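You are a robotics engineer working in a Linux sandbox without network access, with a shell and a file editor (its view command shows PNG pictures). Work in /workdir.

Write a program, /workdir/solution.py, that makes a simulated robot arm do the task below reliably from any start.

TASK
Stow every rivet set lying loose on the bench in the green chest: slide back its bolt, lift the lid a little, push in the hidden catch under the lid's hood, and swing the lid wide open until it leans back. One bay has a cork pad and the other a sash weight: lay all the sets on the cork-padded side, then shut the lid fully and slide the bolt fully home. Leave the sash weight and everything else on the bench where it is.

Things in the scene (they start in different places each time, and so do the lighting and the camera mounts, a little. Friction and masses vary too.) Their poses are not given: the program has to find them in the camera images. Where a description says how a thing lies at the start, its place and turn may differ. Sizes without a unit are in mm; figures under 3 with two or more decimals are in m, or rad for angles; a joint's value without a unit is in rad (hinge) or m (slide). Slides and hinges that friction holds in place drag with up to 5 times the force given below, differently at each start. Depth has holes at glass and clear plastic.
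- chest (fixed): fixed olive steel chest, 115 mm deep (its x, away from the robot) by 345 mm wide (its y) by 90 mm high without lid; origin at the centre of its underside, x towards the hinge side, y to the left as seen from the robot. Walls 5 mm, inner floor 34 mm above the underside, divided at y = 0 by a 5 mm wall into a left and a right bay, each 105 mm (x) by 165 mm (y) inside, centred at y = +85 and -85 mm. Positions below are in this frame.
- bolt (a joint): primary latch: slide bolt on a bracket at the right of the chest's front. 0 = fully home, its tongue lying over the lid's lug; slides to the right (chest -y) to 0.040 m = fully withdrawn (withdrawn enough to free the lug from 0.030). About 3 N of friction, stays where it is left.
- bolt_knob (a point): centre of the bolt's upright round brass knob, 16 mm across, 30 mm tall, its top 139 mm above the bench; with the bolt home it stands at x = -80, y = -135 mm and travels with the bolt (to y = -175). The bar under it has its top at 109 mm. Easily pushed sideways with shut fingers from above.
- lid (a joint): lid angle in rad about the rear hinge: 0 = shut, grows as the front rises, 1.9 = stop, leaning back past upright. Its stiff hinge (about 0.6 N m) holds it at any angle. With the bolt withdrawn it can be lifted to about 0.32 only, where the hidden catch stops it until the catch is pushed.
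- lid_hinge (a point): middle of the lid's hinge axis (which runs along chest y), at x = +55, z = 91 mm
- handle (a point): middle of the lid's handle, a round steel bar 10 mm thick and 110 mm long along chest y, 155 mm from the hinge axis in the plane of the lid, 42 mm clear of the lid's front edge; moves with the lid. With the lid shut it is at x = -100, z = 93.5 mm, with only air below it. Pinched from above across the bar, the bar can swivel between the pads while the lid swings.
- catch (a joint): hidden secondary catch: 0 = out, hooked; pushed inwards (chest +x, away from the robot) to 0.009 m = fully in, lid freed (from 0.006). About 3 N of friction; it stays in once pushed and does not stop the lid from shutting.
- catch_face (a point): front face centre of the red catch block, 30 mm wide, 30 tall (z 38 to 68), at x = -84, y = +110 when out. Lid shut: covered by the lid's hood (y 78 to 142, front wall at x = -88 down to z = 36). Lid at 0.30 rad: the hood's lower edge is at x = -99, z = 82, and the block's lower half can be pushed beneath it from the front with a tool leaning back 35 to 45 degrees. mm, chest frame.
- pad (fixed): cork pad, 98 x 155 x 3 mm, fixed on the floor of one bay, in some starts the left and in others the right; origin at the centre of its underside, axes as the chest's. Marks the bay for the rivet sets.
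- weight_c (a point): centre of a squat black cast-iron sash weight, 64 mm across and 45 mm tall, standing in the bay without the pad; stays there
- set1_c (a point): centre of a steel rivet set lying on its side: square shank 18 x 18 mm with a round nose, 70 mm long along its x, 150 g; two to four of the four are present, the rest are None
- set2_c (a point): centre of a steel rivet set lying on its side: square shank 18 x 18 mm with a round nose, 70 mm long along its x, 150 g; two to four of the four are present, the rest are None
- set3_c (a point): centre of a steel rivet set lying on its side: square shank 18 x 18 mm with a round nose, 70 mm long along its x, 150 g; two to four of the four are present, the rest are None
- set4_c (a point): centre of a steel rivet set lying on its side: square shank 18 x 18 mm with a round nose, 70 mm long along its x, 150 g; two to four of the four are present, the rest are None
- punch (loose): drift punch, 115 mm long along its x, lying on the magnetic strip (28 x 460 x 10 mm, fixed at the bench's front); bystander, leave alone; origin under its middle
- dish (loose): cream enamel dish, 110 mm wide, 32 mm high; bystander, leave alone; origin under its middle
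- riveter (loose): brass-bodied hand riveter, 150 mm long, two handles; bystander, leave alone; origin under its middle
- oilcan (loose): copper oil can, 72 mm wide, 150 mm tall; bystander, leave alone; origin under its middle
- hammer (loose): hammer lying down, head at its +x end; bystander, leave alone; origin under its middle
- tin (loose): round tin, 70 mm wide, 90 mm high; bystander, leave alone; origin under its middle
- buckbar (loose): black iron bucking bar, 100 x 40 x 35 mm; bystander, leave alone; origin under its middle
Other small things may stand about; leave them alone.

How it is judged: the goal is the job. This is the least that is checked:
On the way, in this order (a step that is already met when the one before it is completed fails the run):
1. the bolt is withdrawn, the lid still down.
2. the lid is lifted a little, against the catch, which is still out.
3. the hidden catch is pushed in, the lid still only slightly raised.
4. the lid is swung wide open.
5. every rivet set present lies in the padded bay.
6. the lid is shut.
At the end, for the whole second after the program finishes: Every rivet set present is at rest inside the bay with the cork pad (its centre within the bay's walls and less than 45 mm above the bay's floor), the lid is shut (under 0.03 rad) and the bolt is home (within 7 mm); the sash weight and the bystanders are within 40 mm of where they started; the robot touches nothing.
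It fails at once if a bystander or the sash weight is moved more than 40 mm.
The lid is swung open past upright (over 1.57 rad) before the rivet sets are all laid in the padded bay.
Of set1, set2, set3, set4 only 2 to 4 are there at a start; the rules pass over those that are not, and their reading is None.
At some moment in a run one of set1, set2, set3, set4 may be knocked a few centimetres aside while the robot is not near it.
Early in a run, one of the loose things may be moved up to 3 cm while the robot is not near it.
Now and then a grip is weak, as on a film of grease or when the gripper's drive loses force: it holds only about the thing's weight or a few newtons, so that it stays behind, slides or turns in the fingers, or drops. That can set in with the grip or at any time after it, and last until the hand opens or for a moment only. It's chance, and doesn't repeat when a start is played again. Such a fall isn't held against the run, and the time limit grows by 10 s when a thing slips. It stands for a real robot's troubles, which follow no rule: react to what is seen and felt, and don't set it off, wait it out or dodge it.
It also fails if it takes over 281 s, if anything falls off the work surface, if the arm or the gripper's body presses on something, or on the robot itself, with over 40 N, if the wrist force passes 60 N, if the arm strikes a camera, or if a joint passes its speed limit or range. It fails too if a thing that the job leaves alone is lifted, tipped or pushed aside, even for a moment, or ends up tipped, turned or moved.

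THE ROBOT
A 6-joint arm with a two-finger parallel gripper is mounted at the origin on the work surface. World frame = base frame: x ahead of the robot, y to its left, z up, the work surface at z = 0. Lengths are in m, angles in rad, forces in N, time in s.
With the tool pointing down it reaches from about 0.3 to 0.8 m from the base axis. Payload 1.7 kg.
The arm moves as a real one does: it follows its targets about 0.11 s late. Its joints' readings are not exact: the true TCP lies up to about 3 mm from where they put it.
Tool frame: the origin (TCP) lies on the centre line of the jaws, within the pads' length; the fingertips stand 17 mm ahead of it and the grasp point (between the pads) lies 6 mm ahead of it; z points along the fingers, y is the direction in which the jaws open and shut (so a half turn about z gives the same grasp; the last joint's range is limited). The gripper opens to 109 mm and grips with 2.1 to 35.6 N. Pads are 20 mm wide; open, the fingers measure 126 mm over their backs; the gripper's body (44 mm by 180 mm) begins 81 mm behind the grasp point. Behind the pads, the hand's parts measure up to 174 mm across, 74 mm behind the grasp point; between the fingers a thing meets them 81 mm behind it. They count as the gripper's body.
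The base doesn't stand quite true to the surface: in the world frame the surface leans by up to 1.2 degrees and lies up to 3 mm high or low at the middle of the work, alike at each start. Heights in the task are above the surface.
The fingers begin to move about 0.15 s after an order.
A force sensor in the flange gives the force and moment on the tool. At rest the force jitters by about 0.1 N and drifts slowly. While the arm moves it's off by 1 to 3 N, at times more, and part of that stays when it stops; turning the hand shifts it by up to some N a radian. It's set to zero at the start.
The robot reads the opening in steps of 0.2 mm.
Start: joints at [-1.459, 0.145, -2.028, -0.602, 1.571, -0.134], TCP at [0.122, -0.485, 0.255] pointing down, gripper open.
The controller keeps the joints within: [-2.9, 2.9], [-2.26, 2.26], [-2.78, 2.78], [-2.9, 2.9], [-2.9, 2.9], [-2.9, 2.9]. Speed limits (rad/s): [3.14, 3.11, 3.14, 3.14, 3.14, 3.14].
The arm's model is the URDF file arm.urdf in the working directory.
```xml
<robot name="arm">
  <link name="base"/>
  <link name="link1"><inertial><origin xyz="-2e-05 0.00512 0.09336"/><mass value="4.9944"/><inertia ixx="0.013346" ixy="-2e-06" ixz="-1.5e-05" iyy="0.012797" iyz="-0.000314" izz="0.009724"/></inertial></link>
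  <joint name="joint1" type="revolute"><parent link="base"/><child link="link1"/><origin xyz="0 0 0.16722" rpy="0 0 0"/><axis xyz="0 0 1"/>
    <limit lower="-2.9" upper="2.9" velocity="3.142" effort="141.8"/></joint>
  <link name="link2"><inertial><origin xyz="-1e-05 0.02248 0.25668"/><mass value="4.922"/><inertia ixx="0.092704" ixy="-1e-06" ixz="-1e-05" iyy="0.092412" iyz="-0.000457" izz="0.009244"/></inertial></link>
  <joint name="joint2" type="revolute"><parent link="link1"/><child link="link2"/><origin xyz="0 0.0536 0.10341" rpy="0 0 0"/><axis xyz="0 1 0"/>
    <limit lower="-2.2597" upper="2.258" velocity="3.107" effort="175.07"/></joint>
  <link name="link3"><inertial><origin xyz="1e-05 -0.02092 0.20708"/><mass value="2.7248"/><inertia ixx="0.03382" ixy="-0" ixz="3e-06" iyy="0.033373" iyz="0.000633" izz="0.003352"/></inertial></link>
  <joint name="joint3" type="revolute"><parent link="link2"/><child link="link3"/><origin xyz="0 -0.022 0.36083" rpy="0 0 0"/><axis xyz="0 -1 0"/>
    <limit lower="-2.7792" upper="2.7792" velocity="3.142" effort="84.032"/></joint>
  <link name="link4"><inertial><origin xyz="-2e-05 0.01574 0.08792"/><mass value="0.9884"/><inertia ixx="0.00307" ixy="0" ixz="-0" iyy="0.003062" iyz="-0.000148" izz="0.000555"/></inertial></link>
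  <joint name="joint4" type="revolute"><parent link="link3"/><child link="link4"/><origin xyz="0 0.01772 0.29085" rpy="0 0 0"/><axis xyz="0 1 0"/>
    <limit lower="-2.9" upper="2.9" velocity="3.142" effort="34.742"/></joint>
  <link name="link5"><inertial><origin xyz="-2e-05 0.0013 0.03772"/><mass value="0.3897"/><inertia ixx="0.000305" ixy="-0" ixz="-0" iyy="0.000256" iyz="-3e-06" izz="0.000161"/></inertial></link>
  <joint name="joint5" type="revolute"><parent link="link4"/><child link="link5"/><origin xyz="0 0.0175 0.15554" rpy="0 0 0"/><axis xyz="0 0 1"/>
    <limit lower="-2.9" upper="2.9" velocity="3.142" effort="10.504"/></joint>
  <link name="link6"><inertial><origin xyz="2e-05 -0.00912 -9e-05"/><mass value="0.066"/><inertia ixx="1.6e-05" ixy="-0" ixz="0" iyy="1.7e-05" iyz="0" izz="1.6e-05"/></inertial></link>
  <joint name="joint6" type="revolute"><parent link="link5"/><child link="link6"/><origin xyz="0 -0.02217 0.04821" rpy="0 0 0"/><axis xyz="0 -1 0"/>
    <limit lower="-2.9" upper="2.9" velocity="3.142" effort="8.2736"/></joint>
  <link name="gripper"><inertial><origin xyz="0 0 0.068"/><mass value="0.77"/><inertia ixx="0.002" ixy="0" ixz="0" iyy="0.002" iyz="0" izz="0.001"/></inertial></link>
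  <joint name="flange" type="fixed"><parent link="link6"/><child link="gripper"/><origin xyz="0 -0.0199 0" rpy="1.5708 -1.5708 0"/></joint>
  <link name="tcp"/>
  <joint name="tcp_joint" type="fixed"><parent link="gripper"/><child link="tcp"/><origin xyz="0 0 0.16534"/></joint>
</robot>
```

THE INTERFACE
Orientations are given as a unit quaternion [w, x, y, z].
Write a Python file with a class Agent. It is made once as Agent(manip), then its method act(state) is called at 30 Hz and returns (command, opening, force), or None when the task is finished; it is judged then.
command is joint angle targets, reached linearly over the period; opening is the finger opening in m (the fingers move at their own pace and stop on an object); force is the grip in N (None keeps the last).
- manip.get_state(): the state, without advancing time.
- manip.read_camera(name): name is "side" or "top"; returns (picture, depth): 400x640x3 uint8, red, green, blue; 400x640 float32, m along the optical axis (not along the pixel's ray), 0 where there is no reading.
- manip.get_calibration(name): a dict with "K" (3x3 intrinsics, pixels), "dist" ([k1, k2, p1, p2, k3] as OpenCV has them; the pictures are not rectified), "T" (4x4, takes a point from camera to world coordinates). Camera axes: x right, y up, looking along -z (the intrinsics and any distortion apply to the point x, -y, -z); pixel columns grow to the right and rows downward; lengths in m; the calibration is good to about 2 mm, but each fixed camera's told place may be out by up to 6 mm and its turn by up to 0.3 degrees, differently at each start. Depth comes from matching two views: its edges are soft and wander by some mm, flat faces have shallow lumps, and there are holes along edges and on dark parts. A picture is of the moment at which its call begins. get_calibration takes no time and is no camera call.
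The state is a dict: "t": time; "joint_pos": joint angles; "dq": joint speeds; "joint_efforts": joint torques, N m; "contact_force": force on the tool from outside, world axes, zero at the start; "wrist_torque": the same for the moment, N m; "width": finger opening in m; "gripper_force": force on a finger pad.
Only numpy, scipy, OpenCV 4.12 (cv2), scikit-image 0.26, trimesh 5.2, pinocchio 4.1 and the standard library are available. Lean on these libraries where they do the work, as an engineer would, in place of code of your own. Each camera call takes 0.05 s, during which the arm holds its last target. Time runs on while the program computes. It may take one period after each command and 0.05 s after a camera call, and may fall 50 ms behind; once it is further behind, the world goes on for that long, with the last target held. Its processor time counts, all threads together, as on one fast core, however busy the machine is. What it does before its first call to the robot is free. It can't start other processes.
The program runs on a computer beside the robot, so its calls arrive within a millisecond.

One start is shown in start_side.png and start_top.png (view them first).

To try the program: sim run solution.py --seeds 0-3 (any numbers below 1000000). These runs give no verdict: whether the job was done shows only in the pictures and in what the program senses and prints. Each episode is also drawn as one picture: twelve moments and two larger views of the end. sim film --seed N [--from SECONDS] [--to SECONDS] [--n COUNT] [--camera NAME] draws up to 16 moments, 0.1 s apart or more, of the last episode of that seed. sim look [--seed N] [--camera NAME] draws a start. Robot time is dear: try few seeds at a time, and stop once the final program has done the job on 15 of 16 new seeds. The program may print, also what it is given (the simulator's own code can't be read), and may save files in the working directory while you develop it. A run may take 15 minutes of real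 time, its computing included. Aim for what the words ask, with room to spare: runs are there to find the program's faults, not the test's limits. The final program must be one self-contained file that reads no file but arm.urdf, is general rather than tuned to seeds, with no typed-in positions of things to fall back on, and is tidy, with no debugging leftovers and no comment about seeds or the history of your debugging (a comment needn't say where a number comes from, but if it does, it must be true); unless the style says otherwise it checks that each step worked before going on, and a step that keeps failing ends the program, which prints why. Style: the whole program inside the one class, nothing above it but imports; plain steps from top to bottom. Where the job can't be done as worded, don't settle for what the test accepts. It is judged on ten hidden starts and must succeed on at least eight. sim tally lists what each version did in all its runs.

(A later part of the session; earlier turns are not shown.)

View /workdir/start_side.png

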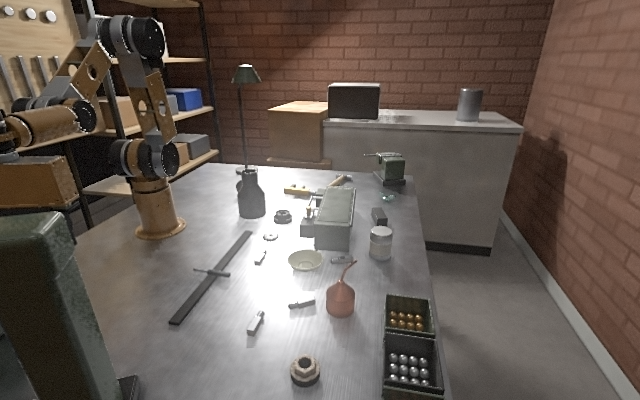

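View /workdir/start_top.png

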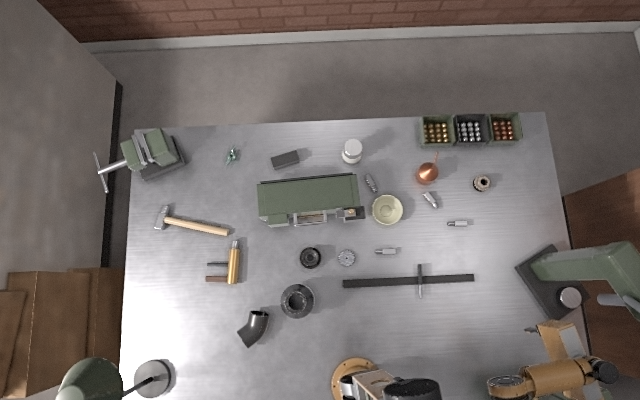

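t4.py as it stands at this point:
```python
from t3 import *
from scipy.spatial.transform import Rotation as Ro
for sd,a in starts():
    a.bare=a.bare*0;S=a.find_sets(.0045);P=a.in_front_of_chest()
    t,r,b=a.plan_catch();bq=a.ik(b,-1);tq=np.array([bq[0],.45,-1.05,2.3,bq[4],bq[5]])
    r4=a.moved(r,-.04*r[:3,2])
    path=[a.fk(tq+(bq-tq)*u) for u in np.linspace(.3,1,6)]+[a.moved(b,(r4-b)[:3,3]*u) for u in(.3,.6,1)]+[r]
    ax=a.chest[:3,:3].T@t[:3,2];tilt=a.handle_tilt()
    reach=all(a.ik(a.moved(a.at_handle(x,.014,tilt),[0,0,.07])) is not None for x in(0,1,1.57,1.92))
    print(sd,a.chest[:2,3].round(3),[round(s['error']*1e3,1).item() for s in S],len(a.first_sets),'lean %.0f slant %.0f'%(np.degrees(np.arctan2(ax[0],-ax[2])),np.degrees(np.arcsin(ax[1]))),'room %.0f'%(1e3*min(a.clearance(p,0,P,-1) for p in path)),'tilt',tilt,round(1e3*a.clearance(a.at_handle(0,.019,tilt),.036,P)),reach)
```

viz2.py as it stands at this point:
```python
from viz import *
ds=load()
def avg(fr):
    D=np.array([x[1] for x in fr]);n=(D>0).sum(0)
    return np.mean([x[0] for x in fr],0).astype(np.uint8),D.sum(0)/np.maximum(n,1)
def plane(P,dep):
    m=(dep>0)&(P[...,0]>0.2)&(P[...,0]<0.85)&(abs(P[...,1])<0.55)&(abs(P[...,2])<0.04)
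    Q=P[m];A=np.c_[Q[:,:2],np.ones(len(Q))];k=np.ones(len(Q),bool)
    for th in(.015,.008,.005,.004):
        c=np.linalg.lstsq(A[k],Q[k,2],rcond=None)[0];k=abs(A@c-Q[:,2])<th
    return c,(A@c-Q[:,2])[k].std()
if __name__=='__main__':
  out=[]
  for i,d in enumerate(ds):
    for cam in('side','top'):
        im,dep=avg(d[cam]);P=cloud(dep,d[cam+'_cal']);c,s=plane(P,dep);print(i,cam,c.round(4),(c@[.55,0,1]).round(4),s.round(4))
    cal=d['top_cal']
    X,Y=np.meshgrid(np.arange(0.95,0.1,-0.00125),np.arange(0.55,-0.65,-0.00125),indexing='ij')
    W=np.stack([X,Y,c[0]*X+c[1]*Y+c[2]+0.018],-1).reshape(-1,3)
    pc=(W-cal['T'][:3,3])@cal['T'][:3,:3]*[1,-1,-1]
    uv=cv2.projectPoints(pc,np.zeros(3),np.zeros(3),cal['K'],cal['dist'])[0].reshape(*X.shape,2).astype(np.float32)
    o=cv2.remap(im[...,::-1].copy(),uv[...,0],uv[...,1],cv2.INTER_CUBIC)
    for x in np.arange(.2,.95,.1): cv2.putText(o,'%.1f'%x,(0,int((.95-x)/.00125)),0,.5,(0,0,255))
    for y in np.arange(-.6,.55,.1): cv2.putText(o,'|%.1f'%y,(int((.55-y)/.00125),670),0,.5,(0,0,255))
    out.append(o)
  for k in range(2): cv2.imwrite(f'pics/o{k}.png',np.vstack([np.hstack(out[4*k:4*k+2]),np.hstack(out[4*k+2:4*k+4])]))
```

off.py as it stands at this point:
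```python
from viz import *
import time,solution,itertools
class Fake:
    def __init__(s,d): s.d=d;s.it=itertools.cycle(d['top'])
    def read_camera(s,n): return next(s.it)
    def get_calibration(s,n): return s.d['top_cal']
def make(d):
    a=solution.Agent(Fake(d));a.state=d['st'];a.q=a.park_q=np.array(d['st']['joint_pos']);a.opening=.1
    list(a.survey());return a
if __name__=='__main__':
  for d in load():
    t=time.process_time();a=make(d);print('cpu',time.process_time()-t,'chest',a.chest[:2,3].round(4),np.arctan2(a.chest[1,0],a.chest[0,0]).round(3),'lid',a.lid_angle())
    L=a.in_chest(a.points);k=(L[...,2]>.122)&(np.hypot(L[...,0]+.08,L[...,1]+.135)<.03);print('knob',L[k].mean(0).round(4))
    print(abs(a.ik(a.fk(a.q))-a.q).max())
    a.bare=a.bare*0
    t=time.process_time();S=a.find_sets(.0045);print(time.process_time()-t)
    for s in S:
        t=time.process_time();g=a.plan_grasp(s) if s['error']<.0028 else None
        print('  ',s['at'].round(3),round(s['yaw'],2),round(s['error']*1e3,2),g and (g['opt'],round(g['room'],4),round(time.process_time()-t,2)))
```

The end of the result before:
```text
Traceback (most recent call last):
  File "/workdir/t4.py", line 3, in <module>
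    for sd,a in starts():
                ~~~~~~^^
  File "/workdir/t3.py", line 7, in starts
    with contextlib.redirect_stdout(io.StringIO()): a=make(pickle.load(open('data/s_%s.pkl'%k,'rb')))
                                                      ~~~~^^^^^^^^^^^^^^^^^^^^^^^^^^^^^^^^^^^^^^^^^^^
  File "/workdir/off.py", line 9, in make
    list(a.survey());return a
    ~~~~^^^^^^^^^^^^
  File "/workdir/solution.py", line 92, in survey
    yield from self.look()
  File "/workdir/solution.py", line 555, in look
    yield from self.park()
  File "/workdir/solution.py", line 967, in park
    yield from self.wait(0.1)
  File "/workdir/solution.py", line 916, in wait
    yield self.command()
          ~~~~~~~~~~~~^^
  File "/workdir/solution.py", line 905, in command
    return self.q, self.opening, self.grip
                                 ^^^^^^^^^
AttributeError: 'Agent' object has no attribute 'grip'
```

```bash
cd /workdir; sed -i 's/a.opening=.1/a.opening=.1;a.grip=35/' off.py; python3 t4.py
```

```text
8 [0.518 0.041] [1.5, 1.6] 2 lean 36 slant 32 room 6 tilt 0.0 30 True
9 [0.615 0.106] [1.7, 1.7, 1.7] 3 lean 42 slant 0 room 30 tilt 0.0 30 True
10 [0.524 0.163] [1.2, 1.6, 2.1, 2.3] 4 lean 42 slant -8 room 9 tilt 0.0 26 True
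11 [0.523 0.157] [1.7, 2.1] 2 lean 42 slant -8 room 16 tilt 0.0 28 True
12 [0.629 0.028] [1.5, 1.8, 2.0] 3 lean 42 slant -0 room 30 tilt 0.0 30 True
13 [0.563 0.177] [1.1, 1.2, 1.3, 1.9] 4 lean 39 slant 0 room 22 tilt 0.0 30 True
14 [0.563 0.099] [1.4, 1.7, 1.8] 3 lean 36 slant 8 room 16 tilt 0.0 30 True
15 [0.592 0.148] [1.3, 1.4, 1.4, 1.5] 4 lean 42 slant 0 room 30 tilt 0.0 30 True
16 [0.65  0.047] [1.3, 1.7, 1.7, 1.7] 4 lean 42 slant 0 room 30 tilt 0.0 30 True
17 [0.589 0.118] [1.4, 1.6, 2.1, 2.2] 4 lean 42 slant -0 room 30 tilt 0.0 30 True
18 [0.627 0.077] [1.6, 1.6, 1.9, 1.9] 4 lean 42 slant 0 room 30 tilt 0.0 30 True
19 [0.652 0.149] [1.6, 1.7] 2 lean 48 slant 8 room 30 tilt 0.0 30 True
20 [0.649 0.067] [1.6, 1.8, 2.0] 3 lean 42 slant 0 room 30 tilt 0.0 30 True
21 [ 0.665 -0.004] [1.1, 1.5, 1.8, 2.1] 4 lean 42 slant -0 room 30 tilt 0.0 30 True
22 [0.516 0.186] [1.3, 2.8] 2 lean 45 slant -8 room 22 tilt 0.0 16 True
23 [0.599 0.146] [1.5, 1.6, 1.8, 2.2] 4 lean 42 slant -0 room 30 tilt 0.0 30 True
24 [0.638 0.115] [1.6, 1.9] 2 lean 42 slant -0 room 30 tilt 0.0 30 True
25 [0.573 0.036] [1.4, 1.7, 2.1, 2.2, 4.3] 4 lean 42 slant -0 room 16 tilt 0.0 30 True
26 [ 0.653 -0.024] [1.6, 1.8, 2.1] 3 lean 42 slant 0 room 30 tilt 0.0 30 True
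27 [0.541 0.127] [1.8, 2.0, 2.0] 3 lean 36 slant -8 room 10 tilt 0.0 30 True
28 [0.581 0.207] [1.7, 1.7, 1.9, 2.1, 4.3] 4 lean 42 slant 8 room 29 tilt 0.0 30 True
29 [0.588 0.138] [1.1, 1.5, 1.8, 2.6] 4 lean 42 slant 0 room 23 tilt 0.0 30 True
30 [0.617 0.213] [1.5, 1.6, 2.1] 3 lean 48 slant 0 room 30 tilt 0.0 30 True
31 [0.571 0.085] [1.6, 2.1] 2 lean 36 slant 0 room 21 tilt 0.0 30 True
32 [0.59 0.15] [1.5, 1.5, 1.6, 2.4] 4 lean 42 slant -0 room 27 tilt 0.0 30 True
33 [0.627 0.197] [1.3, 1.5, 1.5, 1.7] 4 lean 48 slant 8 room 30 tilt 0.0 30 True
34 [0.554 0.111] [1.5, 1.7, 4.3] 2 lean 36 slant -8 room 18 tilt 0.0 30 True
35 [0.562 0.047] [1.4, 2.0] 2 lean 42 slant 24 room 16 tilt 0.0 30 True
36 [0.637 0.169] [1.5, 1.6, 1.6, 1.9] 4 lean 48 slant 0 room 30 tilt 0.0 30 True
37 [0.647 0.144] [1.5, 1.6, 2.1] 3 lean 42 slant -0 room 30 tilt 0.0 30 True
38 [0.597 0.184] [1.4, 1.4, 1.6, 2.4, 4.3] 4 lean 42 slant 0 room 27 tilt 0.0 30 True
39 [0.643 0.082] [1.6, 2.0] 2 lean 42 slant 0 room 30 tilt 0.0 30 True
40 [0.531 0.154] [1.4, 1.5, 1.6, 1.9, 4.4] 4 lean 42 slant -8 room 19 tilt 0.0 30 True
41 [0.596 0.169] [1.4, 2.3, 4.3] 2 lean 42 slant 0 room 30 tilt 0.0 30 True
42 [0.644 0.107] [1.4, 1.6, 1.6, 1.6] 4 lean 42 slant -0 room 30 tilt 0.0 30 True
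43 [0.64 0.11] [1.7, 1.9] 2 lean 42 slant -0 room 30 tilt 0.0 30 True
44 [0.631 0.101] [1.2, 1.7, 2.4] 3 lean 42 slant -0 room 30 tilt 0.0 30 True
45 [0.649 0.102] [1.2, 2.3] 2 lean 42 slant 0 room 30 tilt 0.0 30 True
46 [0.599 0.173] [1.3, 1.4, 1.4, 1.4] 4 lean 42 slant 0 room 30 tilt 0.0 30 True
47 [0.606 0.142] [1.7, 1.9] 2 lean 42 slant 0 room 30 tilt 0.0 30 True
```

```bash
cd /workdir; cat > t5.py <<'E'
from off import *
from viz2 import avg,plane
for d in load()[:4]:
    a=make(d);P=a.points[a.valid];im,dep=avg(d['side']);S=cloud(dep,d['side_cal']);c,_=plane(S,dep);S[...,2]-=S[...,0]*c[0]+S[...,1]*c[1]+c[2];S=S[dep>0]
    for Q in(P,S):
        r=Q[(np.hypot(Q[:,0]-.27,Q[:,1]-.2)<.075)&(Q[:,2]<.25)];t=r[r[:,2]>.16]
        o=Q[(abs(Q[:,0]-.72)<.09)&(abs(Q[:,1]+.36)<.09)&(Q[:,2]<.25)];o=o[np.argsort(-o[:,2])[:12]]
        print('pipe top',r[:,2].max().round(3),t.min(0)[:2].round(3),t.max(0)[:2].round(3),'spout',o[0].round(3),o[-1].round(3))
L=pickle.load(open('logs/319383/log.pkl','rb'))
for l in [l for l in L if 'push_catch' in l[1] and l[3][2]<.2][::8]:print('%.1f'%l[0],l[1][-25:],(l[3]*1e3).round(),l[4].round(1))
E
python3 t5.py
```

```text
  0.0 s  found the chest and 2 rivet sets
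pipe top 0.177 [0.248 0.16 ] [0.309 0.221] spout [ 0.731 -0.337  0.109] [ 0.724 -0.338  0.1  ]
pipe top 0.181 [0.238 0.149] [0.312 0.254] spout [ 0.732 -0.328  0.141] [ 0.721 -0.327  0.128]
  0.0 s  found the chest and 3 rivet sets
pipe top 0.176 [0.25  0.149] [0.31  0.211] spout [ 0.764 -0.322  0.105] [ 0.724 -0.327  0.093]
pipe top 0.181 [0.235 0.155] [0.313 0.264] spout [ 0.752 -0.293  0.137] [ 0.739 -0.294  0.12 ]
  0.0 s  found the chest and 3 rivet sets
pipe top 0.177 [0.251 0.158] [0.313 0.216] spout [ 0.727 -0.271  0.079] [ 0.689 -0.279  0.071]
pipe top 0.179 [0.236 0.15 ] [0.309 0.262] spout [ 0.684 -0.273  0.085] [ 0.676 -0.271  0.08 ]
  0.0 s  found the chest and 3 rivet sets
pipe top 0.176 [0.257 0.155] [0.317 0.218] spout [ 0.768 -0.382  0.111] [ 0.766 -0.37   0.09 ]
pipe top 0.18 [0.245 0.152] [0.318 0.257] spout [ 0.757 -0.352  0.137] [ 0.752 -0.326  0.116]
46.7 id/push_catch/move_joints [-99.  27. 200.] [ 2.   8.6 -2.3]
47.0 _open_lid/push_catch/line [-151.   54.  154.] [-1.  4. -1.]
47.3 _open_lid/push_catch/line [-149.   56.  148.] [-0.9  3.8 -1.4]
47.5 _open_lid/push_catch/line [-140.   70.  114.] [-0.7  3.1 -1.8]
47.8 _open_lid/push_catch/line [-128.   85.   79.] [ 0.1  3.6 -1.7]
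48.1 /push_catch/lower_to/line [-123.   87.   71.] [-1.4  3.8 -1.4]
48.3 ower_to/guarded/tare/wait [-117.   92.   63.] [-1.   3.9 -1.5]
48.6 tch/lower_to/guarded/tare [-117.   93.   63.] [-1.   4.1 -1.5]
48.9 sh_catch/lower_to/guarded [-115.   93.   62.] [-0.5 -0.1  0.3]
49.1 sh_catch/lower_to/guarded [-113.   96.   58.] [-0.1 -0.2  0.1]
49.4 sh_catch/lower_to/guarded [-111.   99.   55.] [0.5 1.2 0.2]
49.7 sh_catch/lower_to/guarded [-108.  101.   52.] [ 1.3  0.1 -0. ]
49.9 sh_catch/lower_to/guarded [-106.  104.   48.] [-0.3 -0.5  0. ]
50.2 sh_catch/lower_to/guarded [-104.  106.   45.] [-0.4 -0.8  0.6]
50.5 to_stop/guarded/tare/wait [-102.  108.   43.] [-0.4 -0.3  0.4]
50.7 push_to_stop/guarded/tare [-102.  108.   43.] [-0.1 -0.   0.6]
51.0 atch/push_to_stop/guarded [-100.  107.   43.] [-0.3 -0.1 -1. ]
51.3 atch/push_to_stop/guarded [-97. 107.  43.] [ 0.1  0.4 -0.7]
51.5 atch/push_to_stop/guarded [-94. 108.  43.] [-0.2  0.2 -0.7]
51.8 atch/push_to_stop/guarded [-93. 108.  43.] [-6.8 -2.8  0.5]
52.1 atch/push_to_stop/guarded [-90. 108.  43.] [-7.  -2.6  1.8]
52.3 atch/push_to_stop/guarded [-89. 108.  43.] [-7.3 -2.9  0.8]
52.6 atch/push_to_stop/guarded [-87. 108.  43.] [-7.2 -2.6  1.5]
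52.9 atch/push_to_stop/guarded [-85. 108.  43.] [-7.  -1.9  1. ]
53.1 atch/push_to_stop/guarded [-83. 108.  43.] [-9.8 -4.5  2.1]
53.4 _open_lid/push_catch/line [-83. 108.  43.] [-16.3  -8.1   4.7]
53.7 _open_lid/push_catch/line [-90. 109.  41.] [ 1.2  0.5 -0.5]
53.9 _open_lid/push_catch/line [-103.  109.   43.] [ 0.1 -0.7 -1.1]
54.2 _open_lid/push_catch/line [-109.  100.   52.] [ 1.8  0.7 -0.6]
54.5 _open_lid/push_catch/line [-120.   86.   70.] [ 0.7  0.  -0.9]
54.7 _open_lid/push_catch/line [-124.   86.   74.] [ 1.4  1.1 -1.1]
55.0 _open_lid/push_catch/line [-135.   74.  104.] [ 1.   0.7 -0.8]
55.3 _open_lid/push_catch/line [-148.   59.  141.] [0.  0.6 0.1]
55.5 id/push_catch/move_joints [-152.   54.  152.] [ 0.5 -0.4 -1.3]
55.8 id/push_catch/move_joints [-121.   39.  176.] [ 0.2  1.9 -2.6]
```

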